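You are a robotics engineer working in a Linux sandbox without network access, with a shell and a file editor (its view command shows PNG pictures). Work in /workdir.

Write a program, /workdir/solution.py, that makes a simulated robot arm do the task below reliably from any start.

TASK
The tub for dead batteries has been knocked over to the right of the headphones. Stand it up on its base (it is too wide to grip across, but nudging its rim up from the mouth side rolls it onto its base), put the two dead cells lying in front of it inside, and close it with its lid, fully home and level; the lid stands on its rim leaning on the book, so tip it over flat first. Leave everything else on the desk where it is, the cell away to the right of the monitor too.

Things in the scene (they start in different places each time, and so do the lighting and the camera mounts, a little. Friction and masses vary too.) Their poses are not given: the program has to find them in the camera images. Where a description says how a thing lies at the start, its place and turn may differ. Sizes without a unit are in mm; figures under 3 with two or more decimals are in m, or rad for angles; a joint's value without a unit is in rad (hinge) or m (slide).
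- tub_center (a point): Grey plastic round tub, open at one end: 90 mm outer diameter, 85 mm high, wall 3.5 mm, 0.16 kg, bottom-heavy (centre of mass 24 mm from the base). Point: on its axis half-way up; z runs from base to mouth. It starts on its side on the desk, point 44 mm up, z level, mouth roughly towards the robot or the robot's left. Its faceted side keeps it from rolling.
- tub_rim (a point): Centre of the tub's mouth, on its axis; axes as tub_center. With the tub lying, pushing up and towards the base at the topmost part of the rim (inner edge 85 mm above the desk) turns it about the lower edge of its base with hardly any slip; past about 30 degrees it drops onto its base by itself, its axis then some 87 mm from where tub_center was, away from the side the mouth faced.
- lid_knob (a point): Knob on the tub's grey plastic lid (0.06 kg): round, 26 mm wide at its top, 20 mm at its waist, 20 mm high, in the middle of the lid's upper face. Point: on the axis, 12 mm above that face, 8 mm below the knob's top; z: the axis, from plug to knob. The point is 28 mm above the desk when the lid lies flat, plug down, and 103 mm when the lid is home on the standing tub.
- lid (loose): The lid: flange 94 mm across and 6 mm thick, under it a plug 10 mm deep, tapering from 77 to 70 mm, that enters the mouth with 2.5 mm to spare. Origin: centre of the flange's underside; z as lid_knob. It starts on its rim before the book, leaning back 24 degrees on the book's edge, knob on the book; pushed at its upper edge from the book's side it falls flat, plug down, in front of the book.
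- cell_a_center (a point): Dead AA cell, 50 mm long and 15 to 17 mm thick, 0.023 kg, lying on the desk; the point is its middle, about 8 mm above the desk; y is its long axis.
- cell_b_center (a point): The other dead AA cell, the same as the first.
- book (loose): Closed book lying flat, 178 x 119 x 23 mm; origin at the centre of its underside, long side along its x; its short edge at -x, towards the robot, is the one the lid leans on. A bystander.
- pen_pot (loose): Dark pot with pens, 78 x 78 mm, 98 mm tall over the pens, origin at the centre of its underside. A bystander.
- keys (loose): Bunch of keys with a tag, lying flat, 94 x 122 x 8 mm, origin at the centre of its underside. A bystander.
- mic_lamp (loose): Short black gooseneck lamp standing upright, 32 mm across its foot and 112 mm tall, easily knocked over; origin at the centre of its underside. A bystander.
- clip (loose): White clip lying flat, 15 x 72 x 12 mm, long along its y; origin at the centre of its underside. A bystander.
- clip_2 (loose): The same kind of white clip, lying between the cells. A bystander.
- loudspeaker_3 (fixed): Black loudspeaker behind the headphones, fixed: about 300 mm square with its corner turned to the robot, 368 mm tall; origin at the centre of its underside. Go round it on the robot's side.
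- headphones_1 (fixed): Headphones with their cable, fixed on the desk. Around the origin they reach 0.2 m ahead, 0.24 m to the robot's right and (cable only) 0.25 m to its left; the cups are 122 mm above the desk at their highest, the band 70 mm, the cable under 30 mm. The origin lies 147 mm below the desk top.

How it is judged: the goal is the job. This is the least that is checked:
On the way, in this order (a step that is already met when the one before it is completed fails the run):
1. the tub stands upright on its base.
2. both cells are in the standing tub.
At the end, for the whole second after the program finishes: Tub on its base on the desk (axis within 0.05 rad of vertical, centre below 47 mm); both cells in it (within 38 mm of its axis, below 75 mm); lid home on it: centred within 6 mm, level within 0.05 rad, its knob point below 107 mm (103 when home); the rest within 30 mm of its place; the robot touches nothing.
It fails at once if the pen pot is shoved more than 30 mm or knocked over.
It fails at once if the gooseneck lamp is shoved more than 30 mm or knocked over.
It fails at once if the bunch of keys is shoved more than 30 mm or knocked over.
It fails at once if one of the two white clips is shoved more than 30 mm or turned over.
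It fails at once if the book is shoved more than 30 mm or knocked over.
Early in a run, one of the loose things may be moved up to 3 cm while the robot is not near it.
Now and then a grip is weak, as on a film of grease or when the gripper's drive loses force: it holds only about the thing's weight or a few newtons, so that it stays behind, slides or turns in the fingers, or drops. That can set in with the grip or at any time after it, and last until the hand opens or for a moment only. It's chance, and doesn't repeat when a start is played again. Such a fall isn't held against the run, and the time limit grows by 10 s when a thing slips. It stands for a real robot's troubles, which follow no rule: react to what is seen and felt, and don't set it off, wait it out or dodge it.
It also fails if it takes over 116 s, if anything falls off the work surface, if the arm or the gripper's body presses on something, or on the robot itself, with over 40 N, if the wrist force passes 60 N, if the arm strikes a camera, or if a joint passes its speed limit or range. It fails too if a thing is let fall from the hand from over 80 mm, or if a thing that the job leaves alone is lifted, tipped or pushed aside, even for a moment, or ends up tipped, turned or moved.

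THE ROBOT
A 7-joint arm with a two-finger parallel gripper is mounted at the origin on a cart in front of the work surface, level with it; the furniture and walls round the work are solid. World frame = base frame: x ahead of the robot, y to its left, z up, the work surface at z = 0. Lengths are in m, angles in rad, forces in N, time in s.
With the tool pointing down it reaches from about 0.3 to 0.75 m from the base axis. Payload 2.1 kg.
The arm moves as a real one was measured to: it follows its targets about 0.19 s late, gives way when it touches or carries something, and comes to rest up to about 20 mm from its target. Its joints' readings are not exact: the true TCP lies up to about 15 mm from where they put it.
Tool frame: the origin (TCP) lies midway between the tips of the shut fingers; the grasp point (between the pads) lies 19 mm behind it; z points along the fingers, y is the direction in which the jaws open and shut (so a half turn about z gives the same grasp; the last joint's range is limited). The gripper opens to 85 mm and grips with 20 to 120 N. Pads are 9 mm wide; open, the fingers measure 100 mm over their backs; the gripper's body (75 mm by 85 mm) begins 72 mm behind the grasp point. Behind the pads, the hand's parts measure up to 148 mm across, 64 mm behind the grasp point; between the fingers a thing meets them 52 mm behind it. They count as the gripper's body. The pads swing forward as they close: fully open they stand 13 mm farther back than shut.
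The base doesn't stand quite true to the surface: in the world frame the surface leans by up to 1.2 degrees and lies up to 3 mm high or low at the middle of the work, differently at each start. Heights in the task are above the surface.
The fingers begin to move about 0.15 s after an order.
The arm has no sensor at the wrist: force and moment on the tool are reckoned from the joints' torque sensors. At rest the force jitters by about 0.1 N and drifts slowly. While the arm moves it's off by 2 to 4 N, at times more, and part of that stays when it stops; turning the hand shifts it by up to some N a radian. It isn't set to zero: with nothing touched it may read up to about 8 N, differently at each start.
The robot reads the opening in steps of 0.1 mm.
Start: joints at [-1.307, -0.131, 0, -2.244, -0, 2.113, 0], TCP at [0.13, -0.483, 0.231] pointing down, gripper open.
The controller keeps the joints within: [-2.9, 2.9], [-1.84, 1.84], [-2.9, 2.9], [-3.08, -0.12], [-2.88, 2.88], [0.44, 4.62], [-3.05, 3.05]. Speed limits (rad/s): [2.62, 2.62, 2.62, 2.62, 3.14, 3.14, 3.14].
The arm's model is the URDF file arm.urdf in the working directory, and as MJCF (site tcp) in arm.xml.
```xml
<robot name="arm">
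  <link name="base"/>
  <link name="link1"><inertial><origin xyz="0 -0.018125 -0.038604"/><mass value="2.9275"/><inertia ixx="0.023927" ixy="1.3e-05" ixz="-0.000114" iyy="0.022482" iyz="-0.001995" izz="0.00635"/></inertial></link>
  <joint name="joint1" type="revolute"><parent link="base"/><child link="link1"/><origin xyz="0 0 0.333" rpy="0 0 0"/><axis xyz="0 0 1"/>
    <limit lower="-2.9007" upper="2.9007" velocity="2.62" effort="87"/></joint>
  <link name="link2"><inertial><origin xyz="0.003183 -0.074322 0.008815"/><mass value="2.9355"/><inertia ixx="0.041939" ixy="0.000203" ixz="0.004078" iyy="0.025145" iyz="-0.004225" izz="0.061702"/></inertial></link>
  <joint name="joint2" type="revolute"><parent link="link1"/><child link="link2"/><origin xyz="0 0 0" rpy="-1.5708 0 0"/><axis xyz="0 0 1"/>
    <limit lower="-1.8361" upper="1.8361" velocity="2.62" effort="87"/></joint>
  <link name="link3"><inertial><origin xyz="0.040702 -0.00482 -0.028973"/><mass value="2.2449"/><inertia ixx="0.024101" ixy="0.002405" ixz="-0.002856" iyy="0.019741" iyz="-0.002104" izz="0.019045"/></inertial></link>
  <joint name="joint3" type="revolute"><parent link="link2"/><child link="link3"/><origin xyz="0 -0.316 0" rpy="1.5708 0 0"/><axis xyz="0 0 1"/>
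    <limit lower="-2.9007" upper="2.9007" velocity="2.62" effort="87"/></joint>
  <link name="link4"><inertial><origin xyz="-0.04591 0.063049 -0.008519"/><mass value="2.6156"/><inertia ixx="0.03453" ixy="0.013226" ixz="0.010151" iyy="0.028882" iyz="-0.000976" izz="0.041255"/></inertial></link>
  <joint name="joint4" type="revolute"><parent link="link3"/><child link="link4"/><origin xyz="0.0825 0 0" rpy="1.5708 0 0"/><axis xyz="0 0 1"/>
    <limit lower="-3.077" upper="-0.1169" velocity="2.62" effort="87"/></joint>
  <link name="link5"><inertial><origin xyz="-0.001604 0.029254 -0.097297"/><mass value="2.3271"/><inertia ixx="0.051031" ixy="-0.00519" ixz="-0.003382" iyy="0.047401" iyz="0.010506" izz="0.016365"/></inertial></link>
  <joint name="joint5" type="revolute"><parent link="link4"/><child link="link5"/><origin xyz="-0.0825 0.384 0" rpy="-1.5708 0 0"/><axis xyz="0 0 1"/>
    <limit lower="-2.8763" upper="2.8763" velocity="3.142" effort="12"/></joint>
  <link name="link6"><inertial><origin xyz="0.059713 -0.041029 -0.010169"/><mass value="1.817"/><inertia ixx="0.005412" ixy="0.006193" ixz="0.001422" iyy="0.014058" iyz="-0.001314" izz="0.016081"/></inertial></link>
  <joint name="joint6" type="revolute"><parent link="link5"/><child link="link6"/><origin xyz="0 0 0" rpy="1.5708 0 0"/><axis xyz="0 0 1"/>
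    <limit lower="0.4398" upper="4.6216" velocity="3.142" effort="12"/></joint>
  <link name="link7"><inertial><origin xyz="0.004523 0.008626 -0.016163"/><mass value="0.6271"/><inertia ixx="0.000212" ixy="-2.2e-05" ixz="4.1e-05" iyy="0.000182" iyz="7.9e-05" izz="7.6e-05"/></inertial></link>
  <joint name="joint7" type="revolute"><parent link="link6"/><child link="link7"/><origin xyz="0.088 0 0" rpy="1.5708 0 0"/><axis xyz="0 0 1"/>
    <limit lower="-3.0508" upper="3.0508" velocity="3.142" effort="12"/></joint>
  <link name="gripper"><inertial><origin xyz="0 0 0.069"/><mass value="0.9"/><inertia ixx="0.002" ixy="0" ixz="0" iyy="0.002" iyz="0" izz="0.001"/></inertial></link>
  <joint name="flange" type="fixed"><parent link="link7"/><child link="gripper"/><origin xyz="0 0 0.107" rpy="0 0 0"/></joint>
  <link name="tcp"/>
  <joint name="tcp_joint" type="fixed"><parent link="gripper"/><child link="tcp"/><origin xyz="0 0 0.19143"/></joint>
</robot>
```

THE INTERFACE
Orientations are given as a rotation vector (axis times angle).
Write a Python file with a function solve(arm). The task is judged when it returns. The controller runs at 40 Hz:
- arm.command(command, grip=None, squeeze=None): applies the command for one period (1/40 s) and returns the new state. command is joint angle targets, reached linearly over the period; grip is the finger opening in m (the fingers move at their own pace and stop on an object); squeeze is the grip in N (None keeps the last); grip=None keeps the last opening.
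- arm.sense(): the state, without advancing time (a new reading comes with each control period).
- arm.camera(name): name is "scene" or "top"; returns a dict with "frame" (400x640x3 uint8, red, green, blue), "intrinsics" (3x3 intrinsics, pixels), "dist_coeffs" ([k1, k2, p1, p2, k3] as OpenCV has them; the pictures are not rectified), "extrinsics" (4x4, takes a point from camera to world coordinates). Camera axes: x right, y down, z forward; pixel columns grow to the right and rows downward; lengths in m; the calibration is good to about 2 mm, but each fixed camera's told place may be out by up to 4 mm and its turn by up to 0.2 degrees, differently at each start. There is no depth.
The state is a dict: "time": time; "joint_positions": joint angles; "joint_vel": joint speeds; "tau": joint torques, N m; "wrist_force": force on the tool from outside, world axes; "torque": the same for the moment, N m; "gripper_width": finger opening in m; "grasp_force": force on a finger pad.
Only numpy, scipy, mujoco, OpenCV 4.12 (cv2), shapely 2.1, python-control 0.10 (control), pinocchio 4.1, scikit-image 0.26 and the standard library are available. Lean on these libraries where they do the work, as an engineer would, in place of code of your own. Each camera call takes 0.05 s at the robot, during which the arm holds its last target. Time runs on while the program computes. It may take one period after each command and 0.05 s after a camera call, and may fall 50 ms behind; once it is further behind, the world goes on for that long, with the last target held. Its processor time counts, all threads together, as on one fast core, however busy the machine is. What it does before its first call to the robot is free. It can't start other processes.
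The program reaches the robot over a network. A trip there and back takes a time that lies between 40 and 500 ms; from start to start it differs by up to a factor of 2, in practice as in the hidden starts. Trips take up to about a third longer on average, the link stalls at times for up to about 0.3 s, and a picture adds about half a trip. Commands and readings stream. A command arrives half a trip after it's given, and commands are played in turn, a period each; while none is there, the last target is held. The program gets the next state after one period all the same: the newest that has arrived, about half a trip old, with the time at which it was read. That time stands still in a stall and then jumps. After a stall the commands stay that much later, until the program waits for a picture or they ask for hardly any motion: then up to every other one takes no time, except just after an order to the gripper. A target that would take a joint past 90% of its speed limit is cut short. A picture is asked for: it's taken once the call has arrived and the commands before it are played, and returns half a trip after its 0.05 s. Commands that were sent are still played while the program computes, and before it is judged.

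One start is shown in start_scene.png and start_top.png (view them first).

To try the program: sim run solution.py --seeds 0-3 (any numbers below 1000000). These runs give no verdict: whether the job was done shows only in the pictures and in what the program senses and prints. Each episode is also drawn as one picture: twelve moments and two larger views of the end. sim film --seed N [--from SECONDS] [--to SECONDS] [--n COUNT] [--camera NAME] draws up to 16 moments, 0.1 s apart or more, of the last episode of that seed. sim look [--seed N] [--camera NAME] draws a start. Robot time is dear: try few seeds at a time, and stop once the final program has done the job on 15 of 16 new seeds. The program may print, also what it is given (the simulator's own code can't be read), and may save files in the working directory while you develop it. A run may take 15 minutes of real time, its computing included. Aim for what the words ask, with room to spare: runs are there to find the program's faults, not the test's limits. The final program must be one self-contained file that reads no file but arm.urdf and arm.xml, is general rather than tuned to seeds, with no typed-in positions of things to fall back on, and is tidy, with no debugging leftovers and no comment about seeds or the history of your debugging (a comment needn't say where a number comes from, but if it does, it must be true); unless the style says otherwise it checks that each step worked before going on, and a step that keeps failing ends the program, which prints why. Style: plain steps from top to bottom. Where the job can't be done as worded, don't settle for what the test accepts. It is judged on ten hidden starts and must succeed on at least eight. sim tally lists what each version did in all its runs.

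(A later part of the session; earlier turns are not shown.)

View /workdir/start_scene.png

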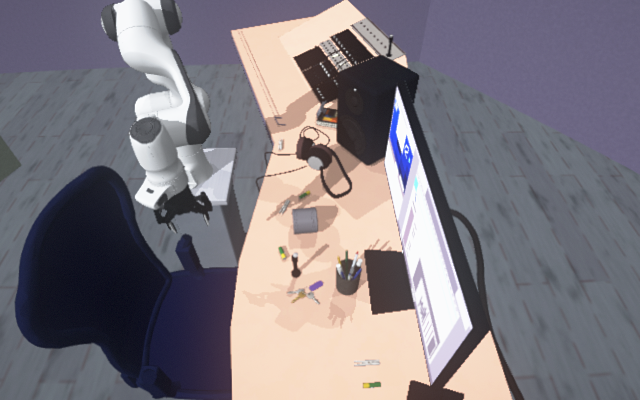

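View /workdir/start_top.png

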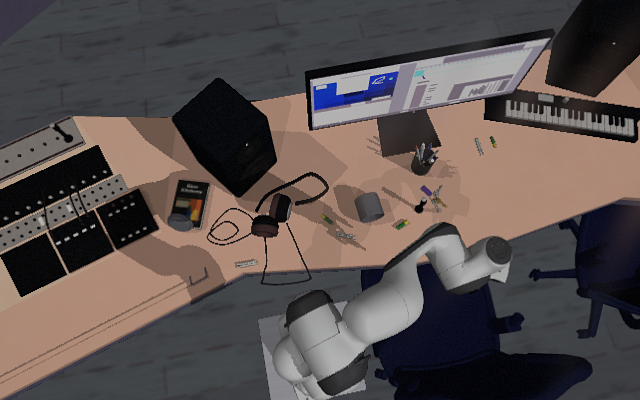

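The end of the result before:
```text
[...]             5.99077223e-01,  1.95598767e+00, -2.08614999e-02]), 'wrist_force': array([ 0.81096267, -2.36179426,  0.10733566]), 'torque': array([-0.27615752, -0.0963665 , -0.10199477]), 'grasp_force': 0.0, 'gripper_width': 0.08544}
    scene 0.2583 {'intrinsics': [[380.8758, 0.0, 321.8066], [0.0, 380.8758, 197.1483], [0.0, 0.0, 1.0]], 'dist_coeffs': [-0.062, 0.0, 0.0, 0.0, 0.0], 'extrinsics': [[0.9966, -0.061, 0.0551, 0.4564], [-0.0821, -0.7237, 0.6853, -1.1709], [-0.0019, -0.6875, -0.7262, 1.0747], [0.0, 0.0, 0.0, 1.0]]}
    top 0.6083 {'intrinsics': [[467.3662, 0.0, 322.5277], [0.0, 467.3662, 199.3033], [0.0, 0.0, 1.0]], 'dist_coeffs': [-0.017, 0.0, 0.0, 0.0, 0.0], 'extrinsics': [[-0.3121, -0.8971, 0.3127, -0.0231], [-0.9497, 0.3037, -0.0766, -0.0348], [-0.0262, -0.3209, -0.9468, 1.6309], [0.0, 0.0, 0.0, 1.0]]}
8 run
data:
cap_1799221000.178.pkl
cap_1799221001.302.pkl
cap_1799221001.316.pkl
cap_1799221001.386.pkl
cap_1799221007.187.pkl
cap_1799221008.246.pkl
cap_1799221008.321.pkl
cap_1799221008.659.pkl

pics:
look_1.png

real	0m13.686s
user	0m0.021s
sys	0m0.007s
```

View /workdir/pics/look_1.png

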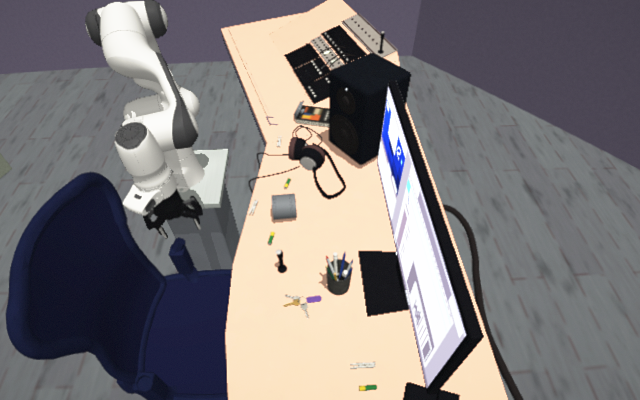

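```bash
cd /workdir; cat > dev/util.py <<'E'
import pickle,glob,cv2,numpy as np
X0=[0.4803,0.5134,0.472,0.4629,0.5046,0.4862,0.5131,0.4564]
def caps():
    L=[pickle.load(open(f,'rb')) for f in glob.glob('/workdir/data/cap_*.pkl')]
    return sorted(L,key=lambda d:np.argmin(np.abs(np.array(X0)-d['scene']['extrinsics'][0][3])))
def proj(c,P):
    T=np.linalg.inv(c['extrinsics']);p=P@T[:3,:3].T+T[:3,3];n=p[...,:2]/p[...,2:]
    n=n*(1+c['dist_coeffs'][0]*(n**2).sum(-1,keepdims=True));K=np.array(c['intrinsics'])
    return n*K[0,0]+K[:2,2]
def ortho(c,xr,yr,z=0,res=.001,grid=True):
    xs=np.arange(xr[1],xr[0],-res);ys=np.arange(yr[1],yr[0],-res)
    X,Y=np.meshgrid(xs,ys,indexing='ij');uv=proj(c,np.dstack([X,Y,X*0+z])).astype('f4')
    im=cv2.remap(c['frame'],uv[...,0],uv[...,1],cv2.INTER_CUBIC)[...,::-1].copy()
    if grid:
      for x in np.arange(np.ceil(xr[0]*10),xr[1]*10)/10:
        for y in np.arange(np.ceil(yr[0]*10),yr[1]*10)/10:
            p=(int((yr[1]-y)/res),int((xr[1]-x)/res));cv2.drawMarker(im,p,(255,0,0),0,7)
    return im
E
cd dev; python -c "
from util import *
C=caps()
for k in (0,1):
  ims=[ortho(d['top'],(.2,.75),(-.65,.55),res=.0013) for d in C[4*k:4*k+4]]
  cv2.imwrite(f'/tmp/o{k}.png',np.vstack([np.hstack(ims[:2]),np.hstack(ims[2:])]))
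ims=[ortho(d['scene'],(.2,.75),(-.65,.55),res=.0013) for d in C[:4]]
cv2.imwrite(f'/tmp/o2.png',np.vstack([np.hstack(ims[:2]),np.hstack(ims[2:])]))
"
```

View /tmp/o0.png

View /tmp/o1.png

View /tmp/o2.png

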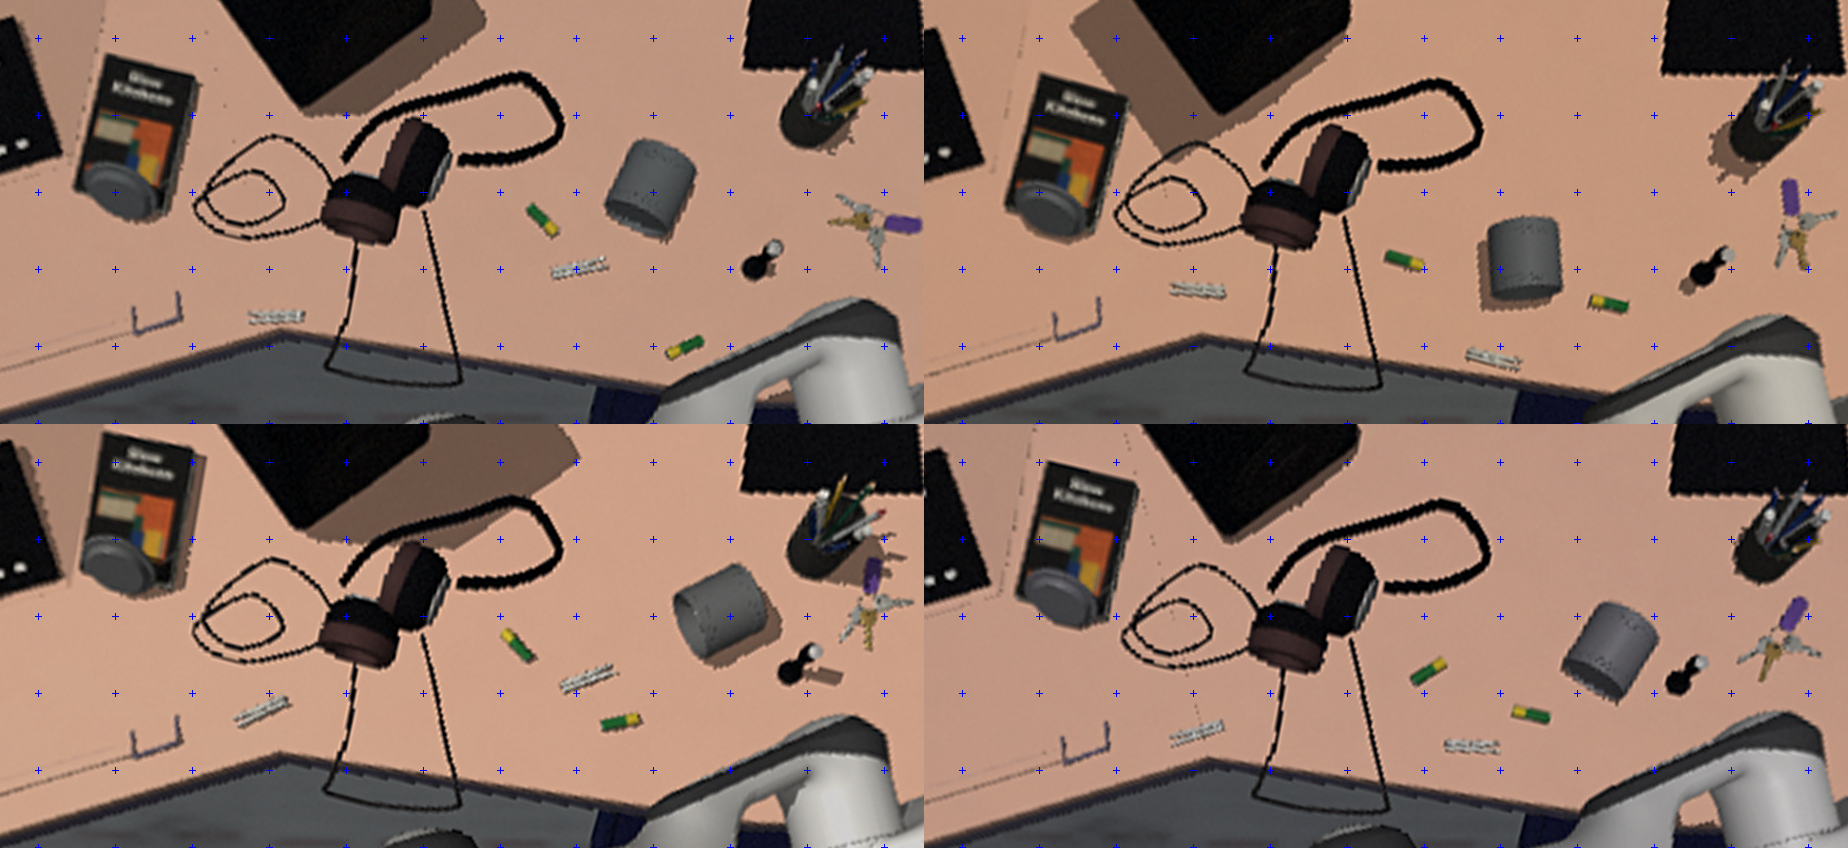

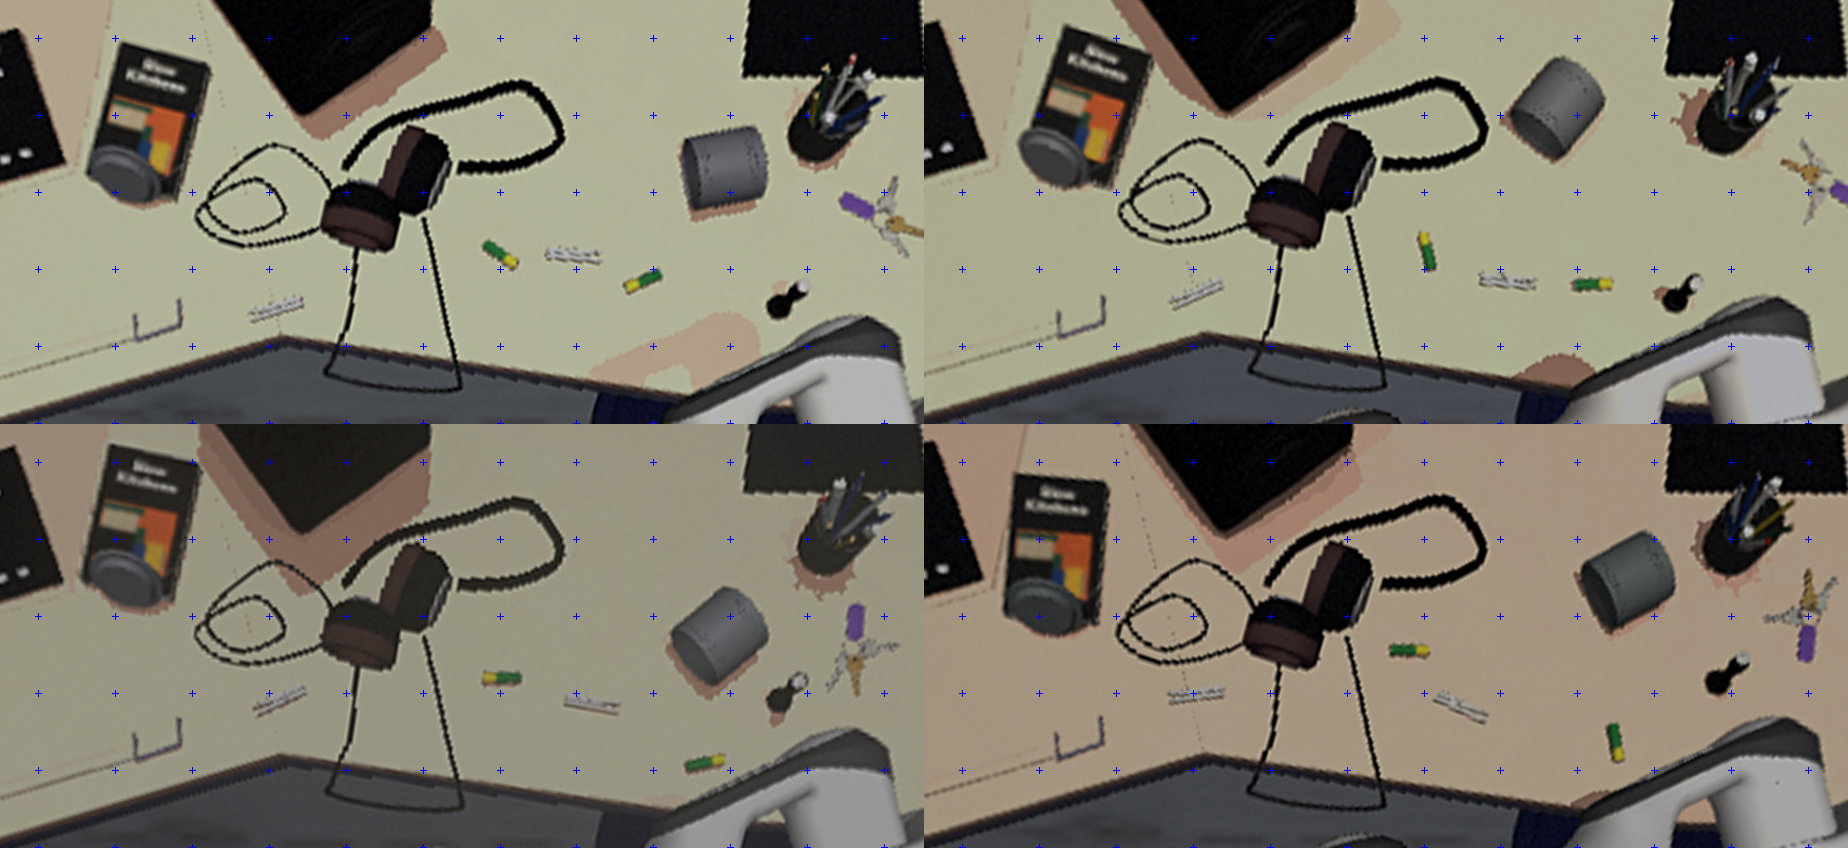

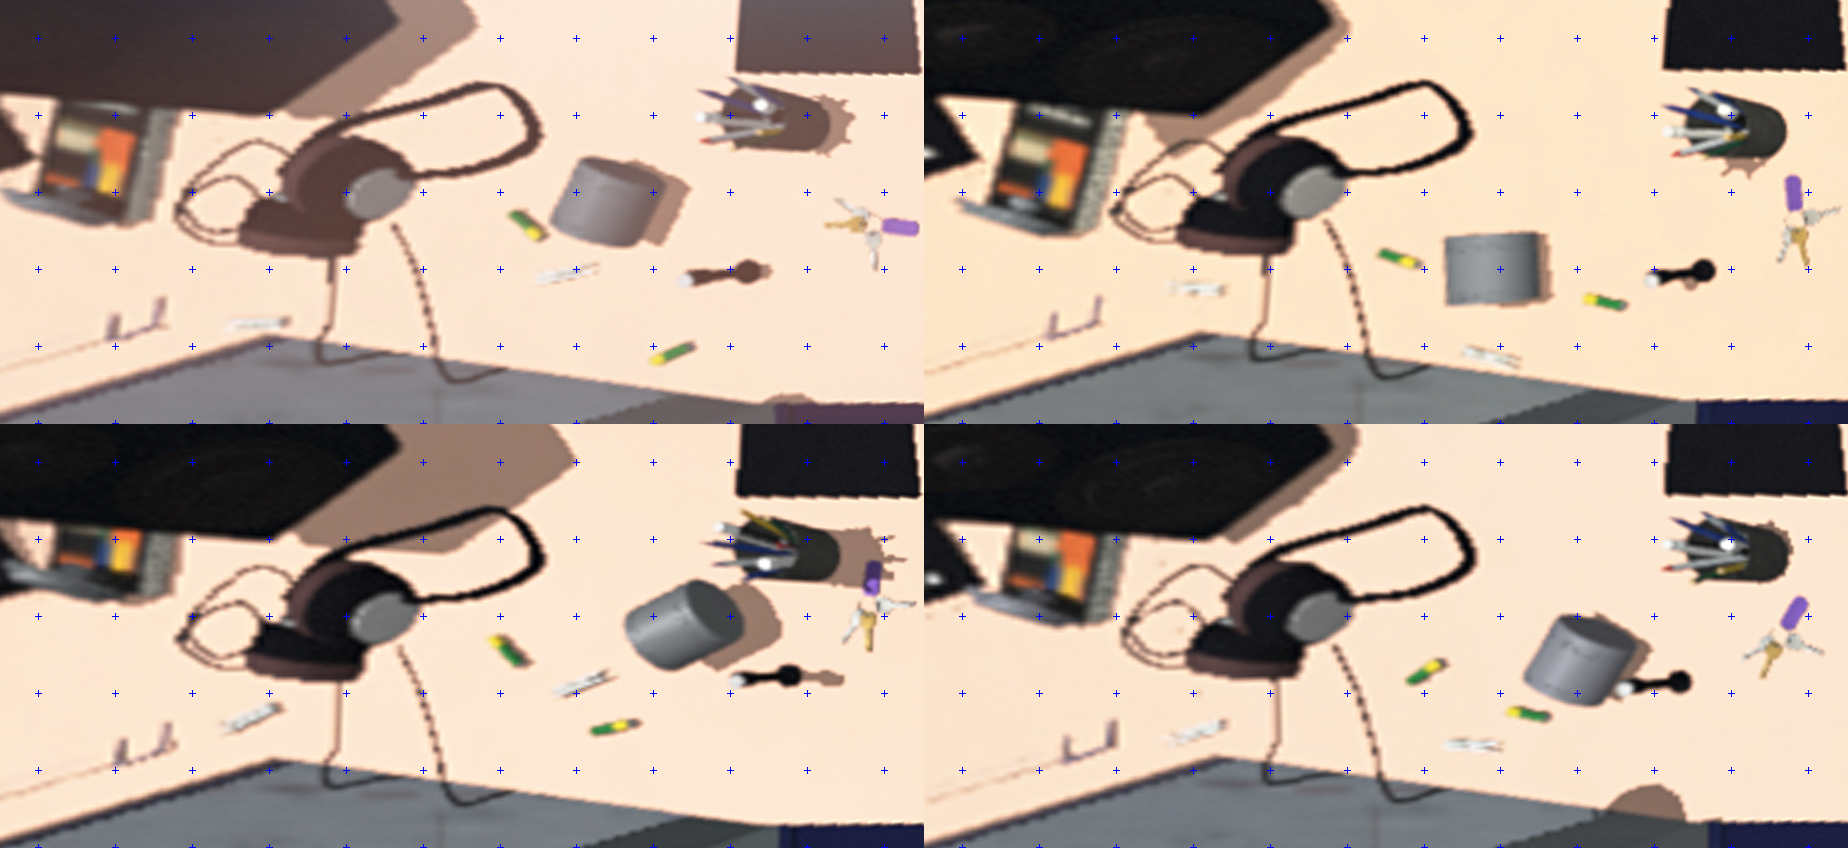

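```bash
cd /workdir; cat > dev/kin.py <<'E'
import numpy as np, mujoco
from scipy.spatial.transform import Rotation as Rot, Slerp
M=mujoco.MjModel.from_xml_path('/workdir/arm.xml');D=mujoco.MjData(M)
def fk(q):
    D.qpos[:]=q;mujoco.mj_kinematics(M,D);return D.site_xpos[0].copy(),D.site_xmat[0].reshape(3,3).copy()
def jac(q):
    fk(q);mujoco.mj_comPos(M,D);J=np.zeros((6,7));mujoco.mj_jacSite(M,D,J[:3],J[3:],0);return J
def ik(p,R,q):
    q=q.copy()
    for i in range(20):
        pp,RR=fk(q);e=np.r_[p-pp,Rot.from_matrix(R@RR.T).as_rotvec(),-q[2]]
        if abs(e).max()<1e-5:break
        J=np.vstack([jac(q),np.eye(7)[2]]);q+=np.linalg.solve(J.T@J+1e-5*np.eye(7),J.T@e)
    return q
def down(yaw,tilt=(0,0,0)): return (Rot.from_rotvec(tilt)*Rot.from_euler('z',yaw)*Rot.from_euler('x',np.pi)).as_matrix()
E
cat > dev/ex1.py <<'E'
import pickle,time
exec(open('/workdir/dev/kin.py').read())
def solve(arm):
    log=[];pics=[];st={'q':arm.sense()['joint_positions'].copy()}
    def cmd(q,g=None):
        s=arm.command(q,grip=g);st['q']=q;log.append((q.copy(),s))
    def move(p,R,T,g=None,wait=.8):
        p0,R0=fk(st['q']);sl=Slerp([0,1],Rot.from_matrix([R0,R]));n=int(T*40)
        for i in range(1,n+1):
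            u=i/n;u=u**3*(10-15*u+6*u*u);cmd(ik(p0+(np.array(p)-p0)*u,sl(u).as_matrix(),st['q']),g)
        for i in range(int(wait*40)):cmd(st['q'],g)
    def pic():
        d={n:arm.camera(n) for n in('scene','top')};d['s']=arm.sense();pics.append(d)
        p,R=fk(d['s']['joint_positions']);print(np.round(p,4),np.round(1000*(p-fk(st['q'])[0]),1),np.round(d['s']['wrist_force'],1),np.round(d['s']['joint_positions']-st['q'],3))
    pic()
    move([.42,-.2,.2],down(0),2,0);pic()
    move([.42,-.2,.15],down(0),1);pic()
    move([.42,-.2,.15],down(-1.57),1.5);pic()
    move([.42,-.2,.15],down(-1.57),.1,.085);pic()
    move([.42,-.2,.15],down(0),1.5);pic()
    move([.47,-.2,.15],down(0,(0,-.8,0)),1.8,0);pic()
    move([.47,-.2,.15],down(0,(0,-.8,0)),.1,0.085);pic()
    move([.47,-.2,.15],down(-.4,(-.3,.0,0)),1.8,0);pic()
    move([.47,-.2,.15],down(-.4,(.6,-.3,0)),1.8,0);pic()
    move([.47,-.2,.2],down(0),1.8,0)
    for d in ([.03,0,0],[0,.03,0],[0,0,-.03],[-.03,0,0],[0,-.03,0],[0,0,.03]):
        move(fk(st['q'])[0]+d,down(0),1.5,wait=.5)
    move([.42,.1,.22],down(0.3),1.5,wait=0)
    move([.42,.37,.15],down(0),1.5);pic()
    move([.42,.37,.15],down(1.57),1.5);pic()
    move([.45,.37,.15],down(0.7,(.5,-.6,0)),2);pic()
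    move([.42,.3,.2],down(0),2,.085)
    pickle.dump((log,pics),open('/workdir/data/ex1.pkl','wb'))
E
sim run dev/ex1.py --seeds 0 --film; ls pics
```

```text
seed 0: ran (54.83 s)
  peaks (forces smoothed over 0.04 s; joint_speed as a share of its limit): {'wrist_N': 1.45, 'joint_speed': 0.83}
  printed:
    [ 0.1302 -0.4821  0.2291] [-0. -0. -0.] [ 1.8  2.2 -3.7] [ 0.  0. -0. -0.  0.  0. -0.]
    [ 0.4145 -0.1963  0.1961] [-5.5  3.7 -3.9] [-4.4 -0.4 -4.3] [-0.008 -0.002  0.011 -0.01   0.    -0.008  0.017]
    [ 0.4181 -0.1979  0.1471] [-1.9  2.1 -2.9] [-4.4 -0.4 -2.4] [-0.008  0.011  0.011  0.009 -0.    -0.017  0.017]
    [ 0.4181 -0.1978  0.1471] [-1.9  2.2 -2.9] [ 2.4  2.4 -2.1] [-0.008  0.011  0.011  0.009  0.    -0.017 -0.009]
    [ 0.4181 -0.1978  0.1471] [-1.9  2.2 -2.9] [ 2.3  2.3 -2. ] [-0.008  0.011  0.011  0.009  0.    -0.017 -0.009]
    [ 0.4181 -0.1978  0.1471] [-1.9  2.2 -2.9] [-3.   0.7 -2.8] [-0.008  0.011  0.011  0.009  0.    -0.017  0.017]
    [ 0.4637 -0.1958  0.1435] [-6.3  4.2 -6.5] [-3.1  1.4 -8. ] [ 0.009 -0.001  0.006 -0.011 -0.029  0.022  0.036]
    [ 0.4637 -0.1958  0.1435] [-6.3  4.2 -6.5] [-3.1  1.2 -7.9] [ 0.009 -0.001  0.006 -0.011 -0.029  0.022  0.036]
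    [ 0.4699 -0.1957  0.1436] [-0.1  4.3 -6.4] [-2.5  2.2 -3.9] [-0.007  0.002  0.004 -0.016  0.019  0.029 -0.017]
    [ 0.4658 -0.2016  0.1419] [-4.2 -1.6 -8.1] [-2.8  1.3 -3.8] [ 0.008 -0.002  0.001 -0.015 -0.025  0.032  0.02 ]
    [0.4148 0.368  0.1452] [-5.2 -2.  -4.8] [-4.6 -0.9 -3.9] [-0.01   0.001  0.01  -0.009  0.013 -0.002 -0.016]
    [0.4151 0.3679 0.1453] [-4.9 -2.1 -4.7] [-2.7 -6.3 -4.3] [-0.01   0.001  0.01  -0.009  0.011 -0.002  0.011]
    [0.4582 0.352  0.1465] [  8.2 -18.   -3.5] [-2.5 -3.8 -8. ] [ 0.004 -0.001  0.002 -0.01  -0.255  0.012  0.091]
seed 0 drawn, picture: /workdir/pics/film_9_0.png
1 run
film_9_0.png
look_1.png
```

View /workdir/pics/film_9_0.png

```bash
cd /workdir/dev; cat > v1.py <<'E'
from util import *;from kin import *
log,pics=pickle.load(open('/workdir/data/ex1.pkl','rb'))
for n in('scene','top'):
  T=[]
  for d in pics[1:]:
    p,R=fk(d['s']['joint_positions']);u=proj(d[n],p);x,y=int(u[0])-32,int(u[1])-42
    t=cv2.resize(d[n]['frame'][y:y+64,x:x+64,::-1],None,fx=7,fy=7,interpolation=cv2.INTER_CUBIC)
    cv2.circle(t,tuple(((u-[x,y]+.5)*7).astype(int)),2,(0,0,255),-1);T.append(t)
  cv2.imwrite(f'/tmp/{n}.png',np.vstack([np.hstack(T[i:i+4]) for i in(0,4,8)]))
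E
python v1.py; python -c "import matplotlib; print(matplotlib.__version__)"
```

View /tmp/scene.png

View /tmp/top.png

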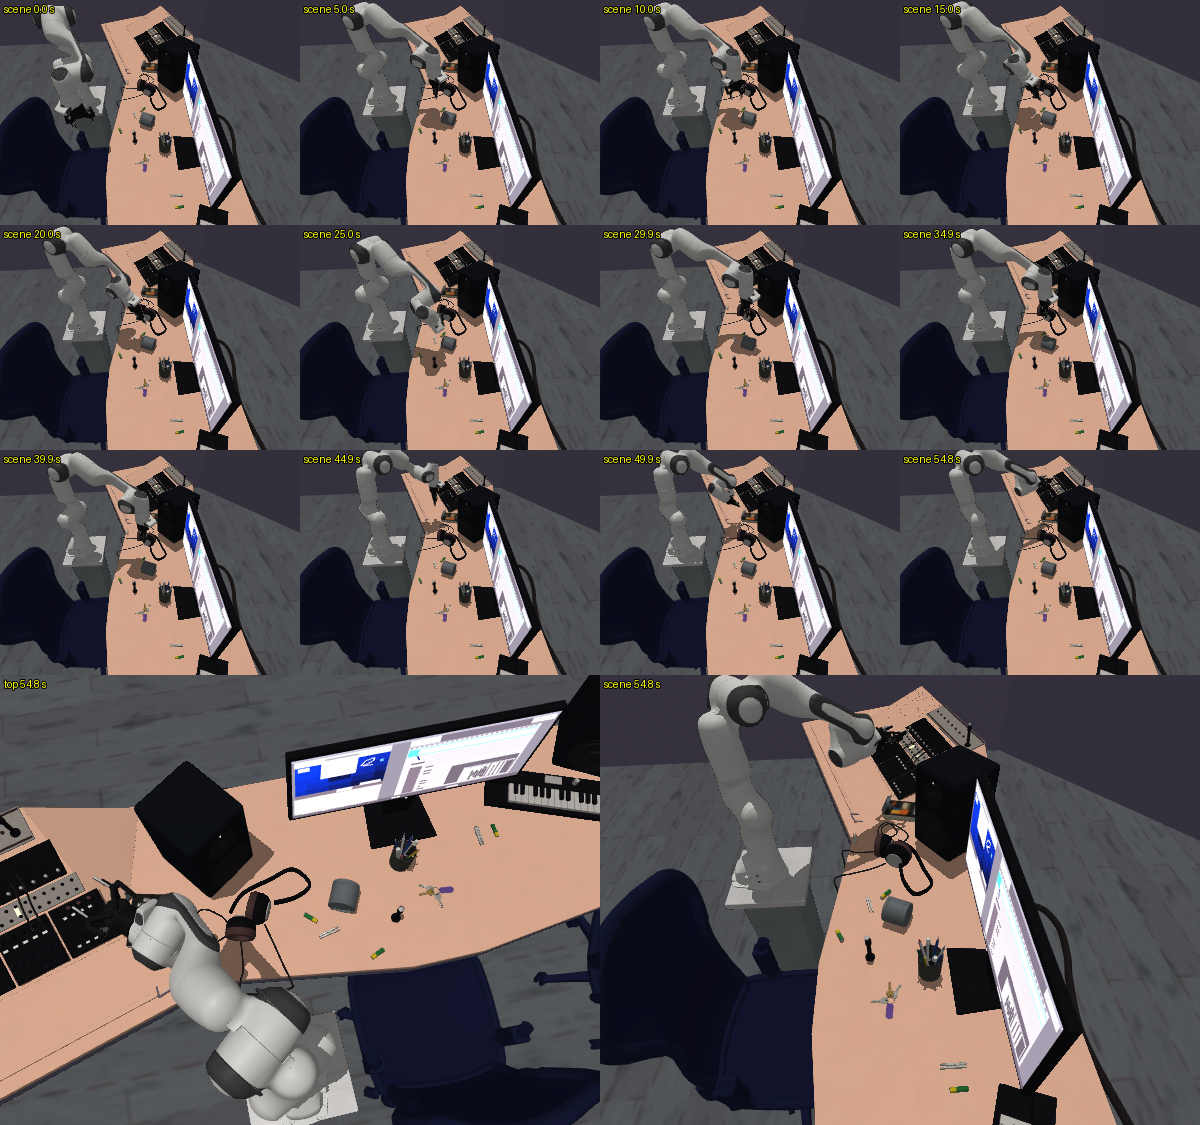

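```text
3.11.2
```

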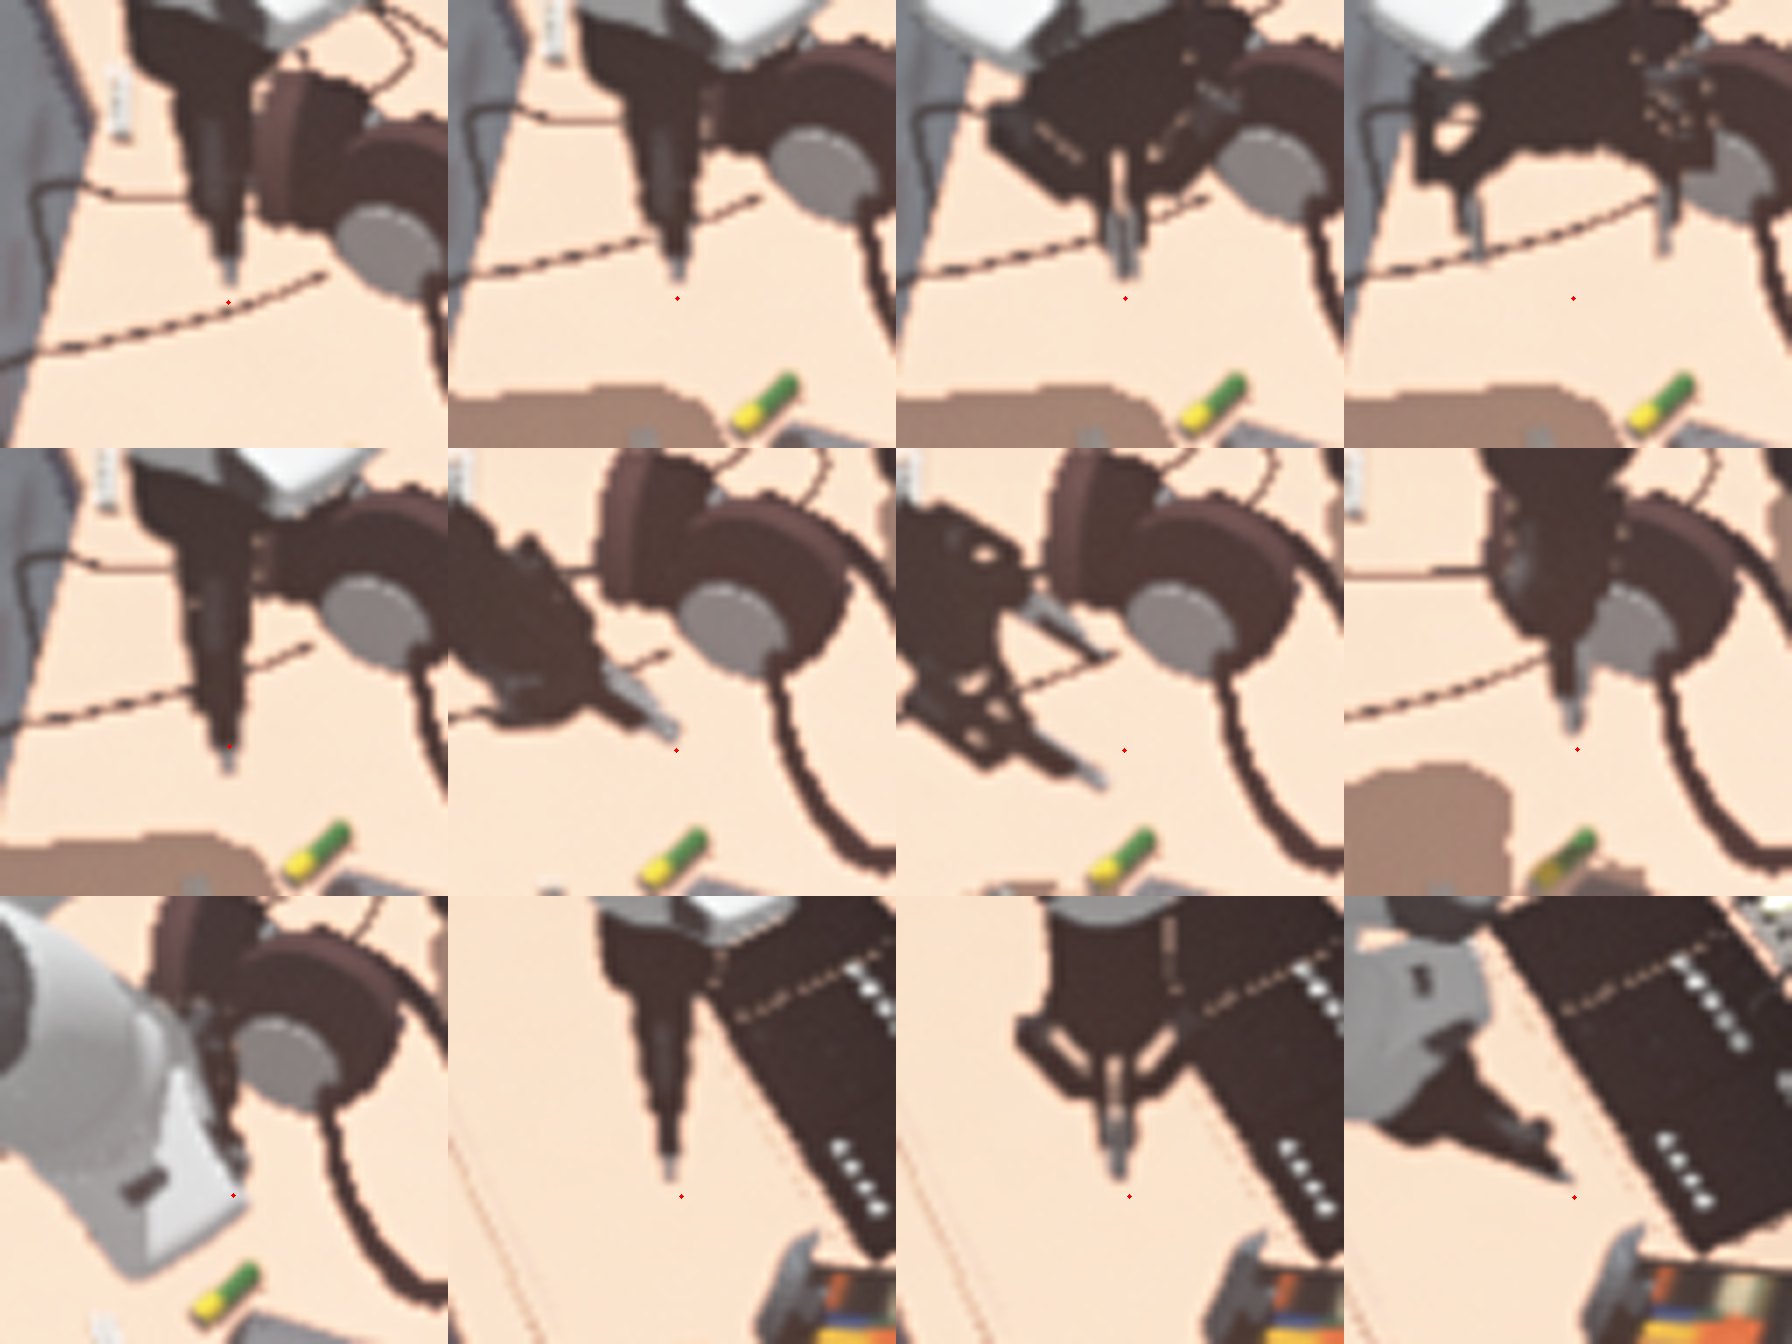

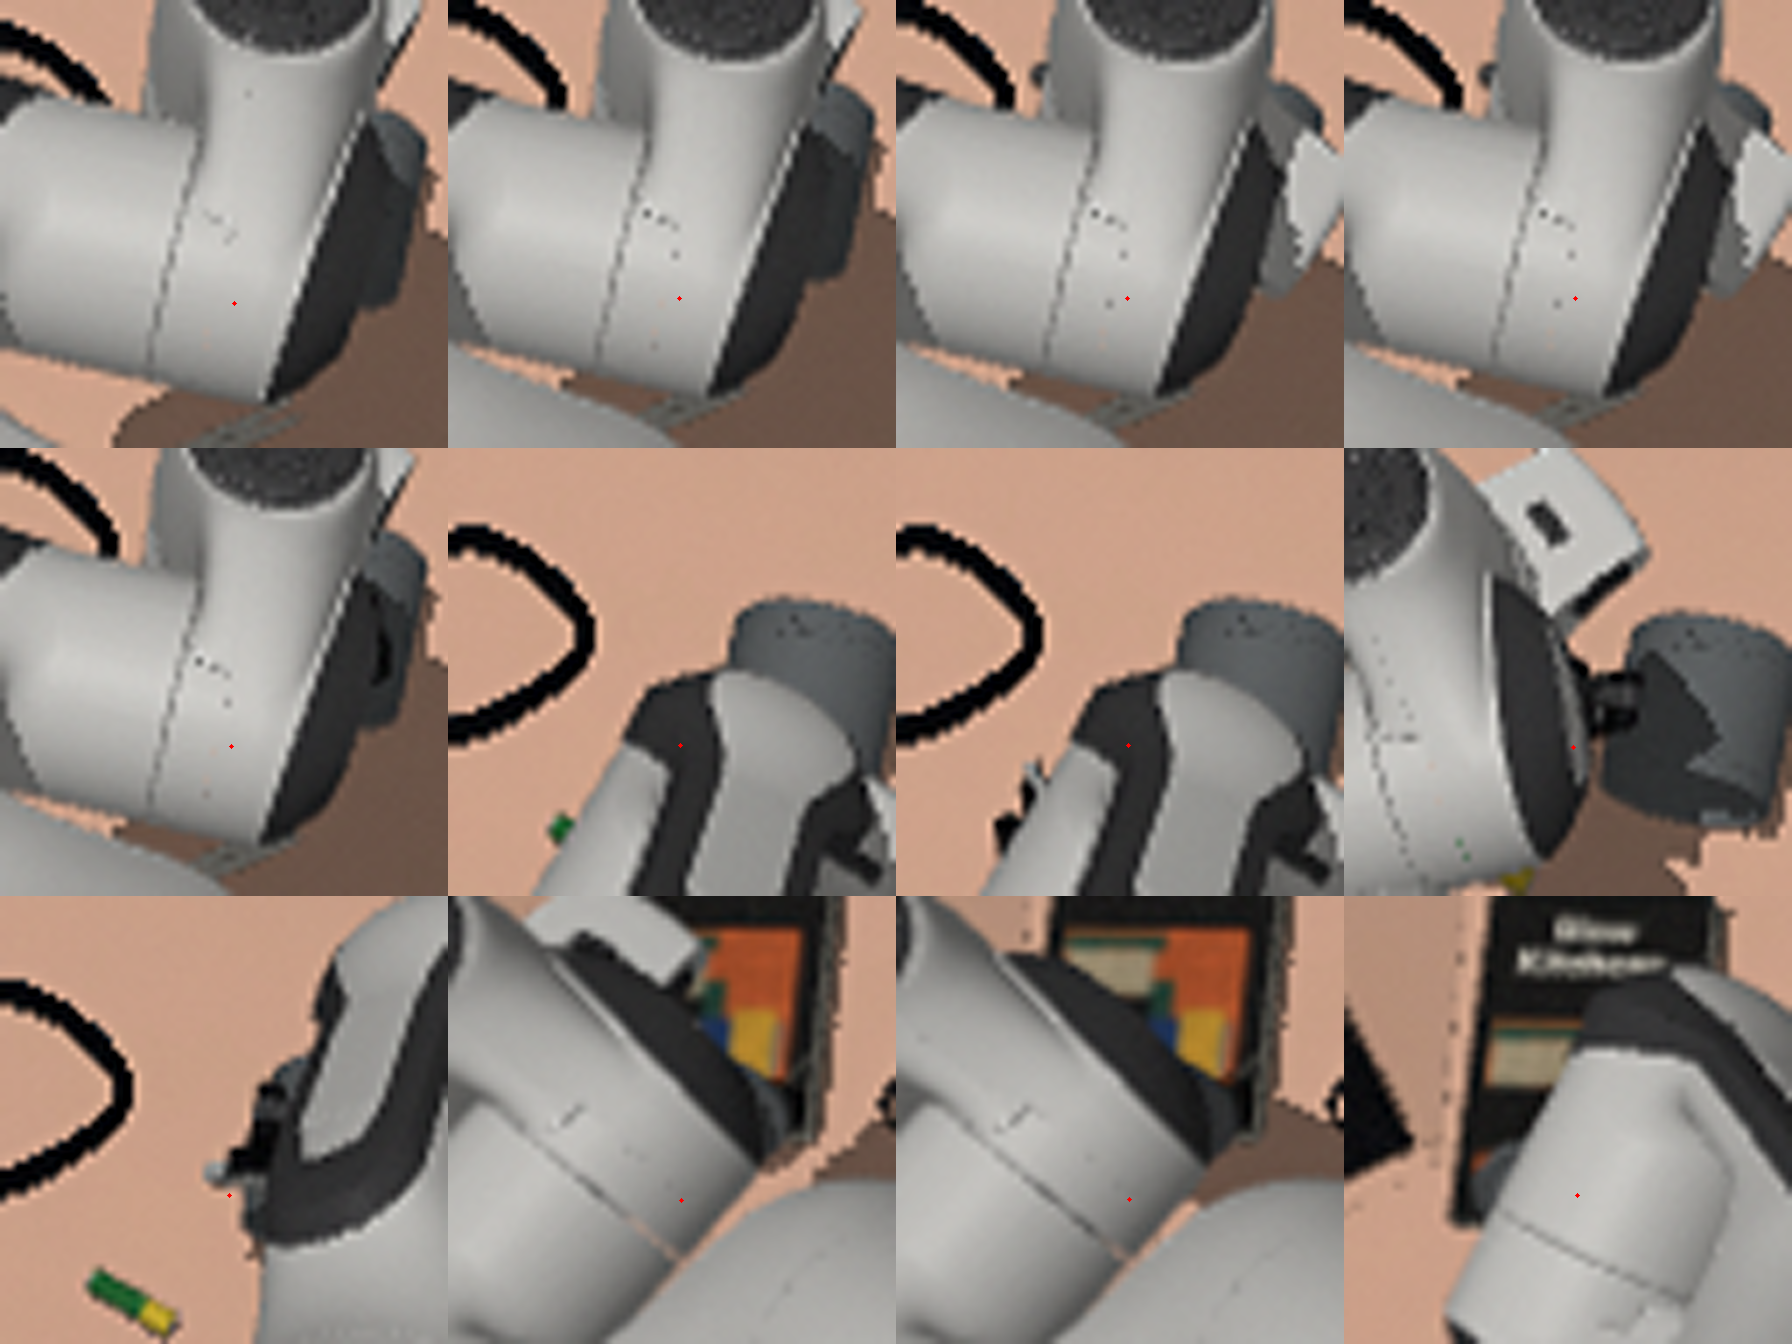

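```bash
cd /workdir/dev; cat > v2.py <<'E'
from util import *;from kin import *
import matplotlib;matplotlib.use('Agg');import matplotlib.pyplot as plt
log,pics=pickle.load(open('/workdir/data/ex1.pkl','rb'))
qc=np.array([l[0] for l in log]);q=np.array([l[1]['joint_positions'] for l in log]);t=np.array([l[1]['time'] for l in log]);F=np.array([l[1]['wrist_force'] for l in log])
pc=np.array([fk(x)[0] for x in qc]);p=np.array([fk(x)[0] for x in q])
m=(t>26)&(t<46)
f,a=plt.subplots(6,2,figsize=(20,14));a=a.T.ravel()
for j in range(7):a[j].plot(t[m],qc[m,j],t[m],q[m,j]);a[j].grid();a[j].set_xlim(28,41);mm=(t>28)&(t<41);a[j].set_ylim(qc[mm,j].min()-.04,qc[mm,j].max()+.04)
for j in range(3):a[7+j].plot(t[mm],pc[mm,j],t[mm],p[mm,j]);a[7+j].grid()
a[10].plot(t[mm],F[mm]);a[10].grid();a[11].plot(t,F)
plt.tight_layout();plt.savefig('/tmp/p.png',dpi=90)
print(np.unique(np.round(np.diff(t),3),return_counts=True))
for d in (8,10,12,14,16):
  e=qc[:-d]-q[d:];v=np.gradient(q,axis=0)[d:]*40;k=t[d:]<46
  print(d,[ (np.round(np.median((e*np.sign(v))[k&(abs(v[:,j])>.03),j]),4),np.round(np.std((e*np.sign(v))[k&(abs(v[:,j])>.03),j]),4)) for j in range(7)])
w=np.array([l[1]['gripper_width'] for l in log]);print(w[:60])
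E
python v2.py | sed 's/np.float64//g'
```

View /tmp/p.png

```text
(array([0.   , 0.008, 0.017, 0.025, 0.033, 0.042, 0.05 , 0.058, 0.067,
       0.075, 0.142, 0.175, 0.183, 0.2  , 0.233, 0.242, 0.25 , 0.625,
       0.642, 0.65 , 0.667, 0.675, 0.692, 0.7  ]), array([  55,   75,  282, 1061,  211,   72,   25,    1,    1,    1,    1,
          1,    1,    1,    1,    1,    1,    1,    3,    2,    2,    2,
          1,    1]))
8 [((0.0542), (0.05)), ((0.0428), (0.0389)), ((-0.0043), (0.0)), ((0.0392), (0.0428)), ((0.1626), (0.3315)), ((0.0407), (0.0824)), ((0.0927), (0.2482))]
10 [((0.0428), (0.0384)), ((0.0411), (0.0328)), ((-0.0043), (0.0)), ((0.0372), (0.0354)), ((0.1257), (0.2956)), ((0.0359), (0.0698)), ((0.0763), (0.2181))]
12 [((0.0302), (0.029)), ((0.0386), (0.0271)), ((-0.0043), (0.0)), ((0.0334), (0.0286)), ((0.0851), (0.2617)), ((0.0318), (0.058)), ((0.0582), (0.1902))]
14 [((0.0172), (0.0236)), ((0.034), (0.0223)), ((-0.0043), (0.0)), ((0.0294), (0.0229)), ((0.0454), (0.2313)), ((0.0249), (0.0472)), ((0.0376), (0.1659))]
16 [((0.0042), (0.0239)), ((0.0247), (0.0191)), ((-0.0043), (0.0)), ((0.0227), (0.0187)), ((0.0222), (0.2063)), ((0.0171), (0.0383)), ((0.0145), (0.1473))]
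[0.08544 0.08544 0.08544 0.08544 0.08544 0.08544 0.08544 0.08544 0.08544
 0.08544 0.08544 0.08544 0.08544 0.08184 0.07824 0.07572 0.072   0.06696
 0.06444 0.05952 0.057   0.05328 0.04944 0.04452 0.0408  0.03696 0.03576
 0.03204 0.027   0.02448 0.01824 0.01704 0.0132  0.00696 0.00324 0.00204
 0.00012 0.      0.      0.      0.      0.      0.      0.      0.
 0.      0.      0.      0.      0.      0.      0.      0.      0.
 0.      0.      0.      0.      0.      0.     ]
```

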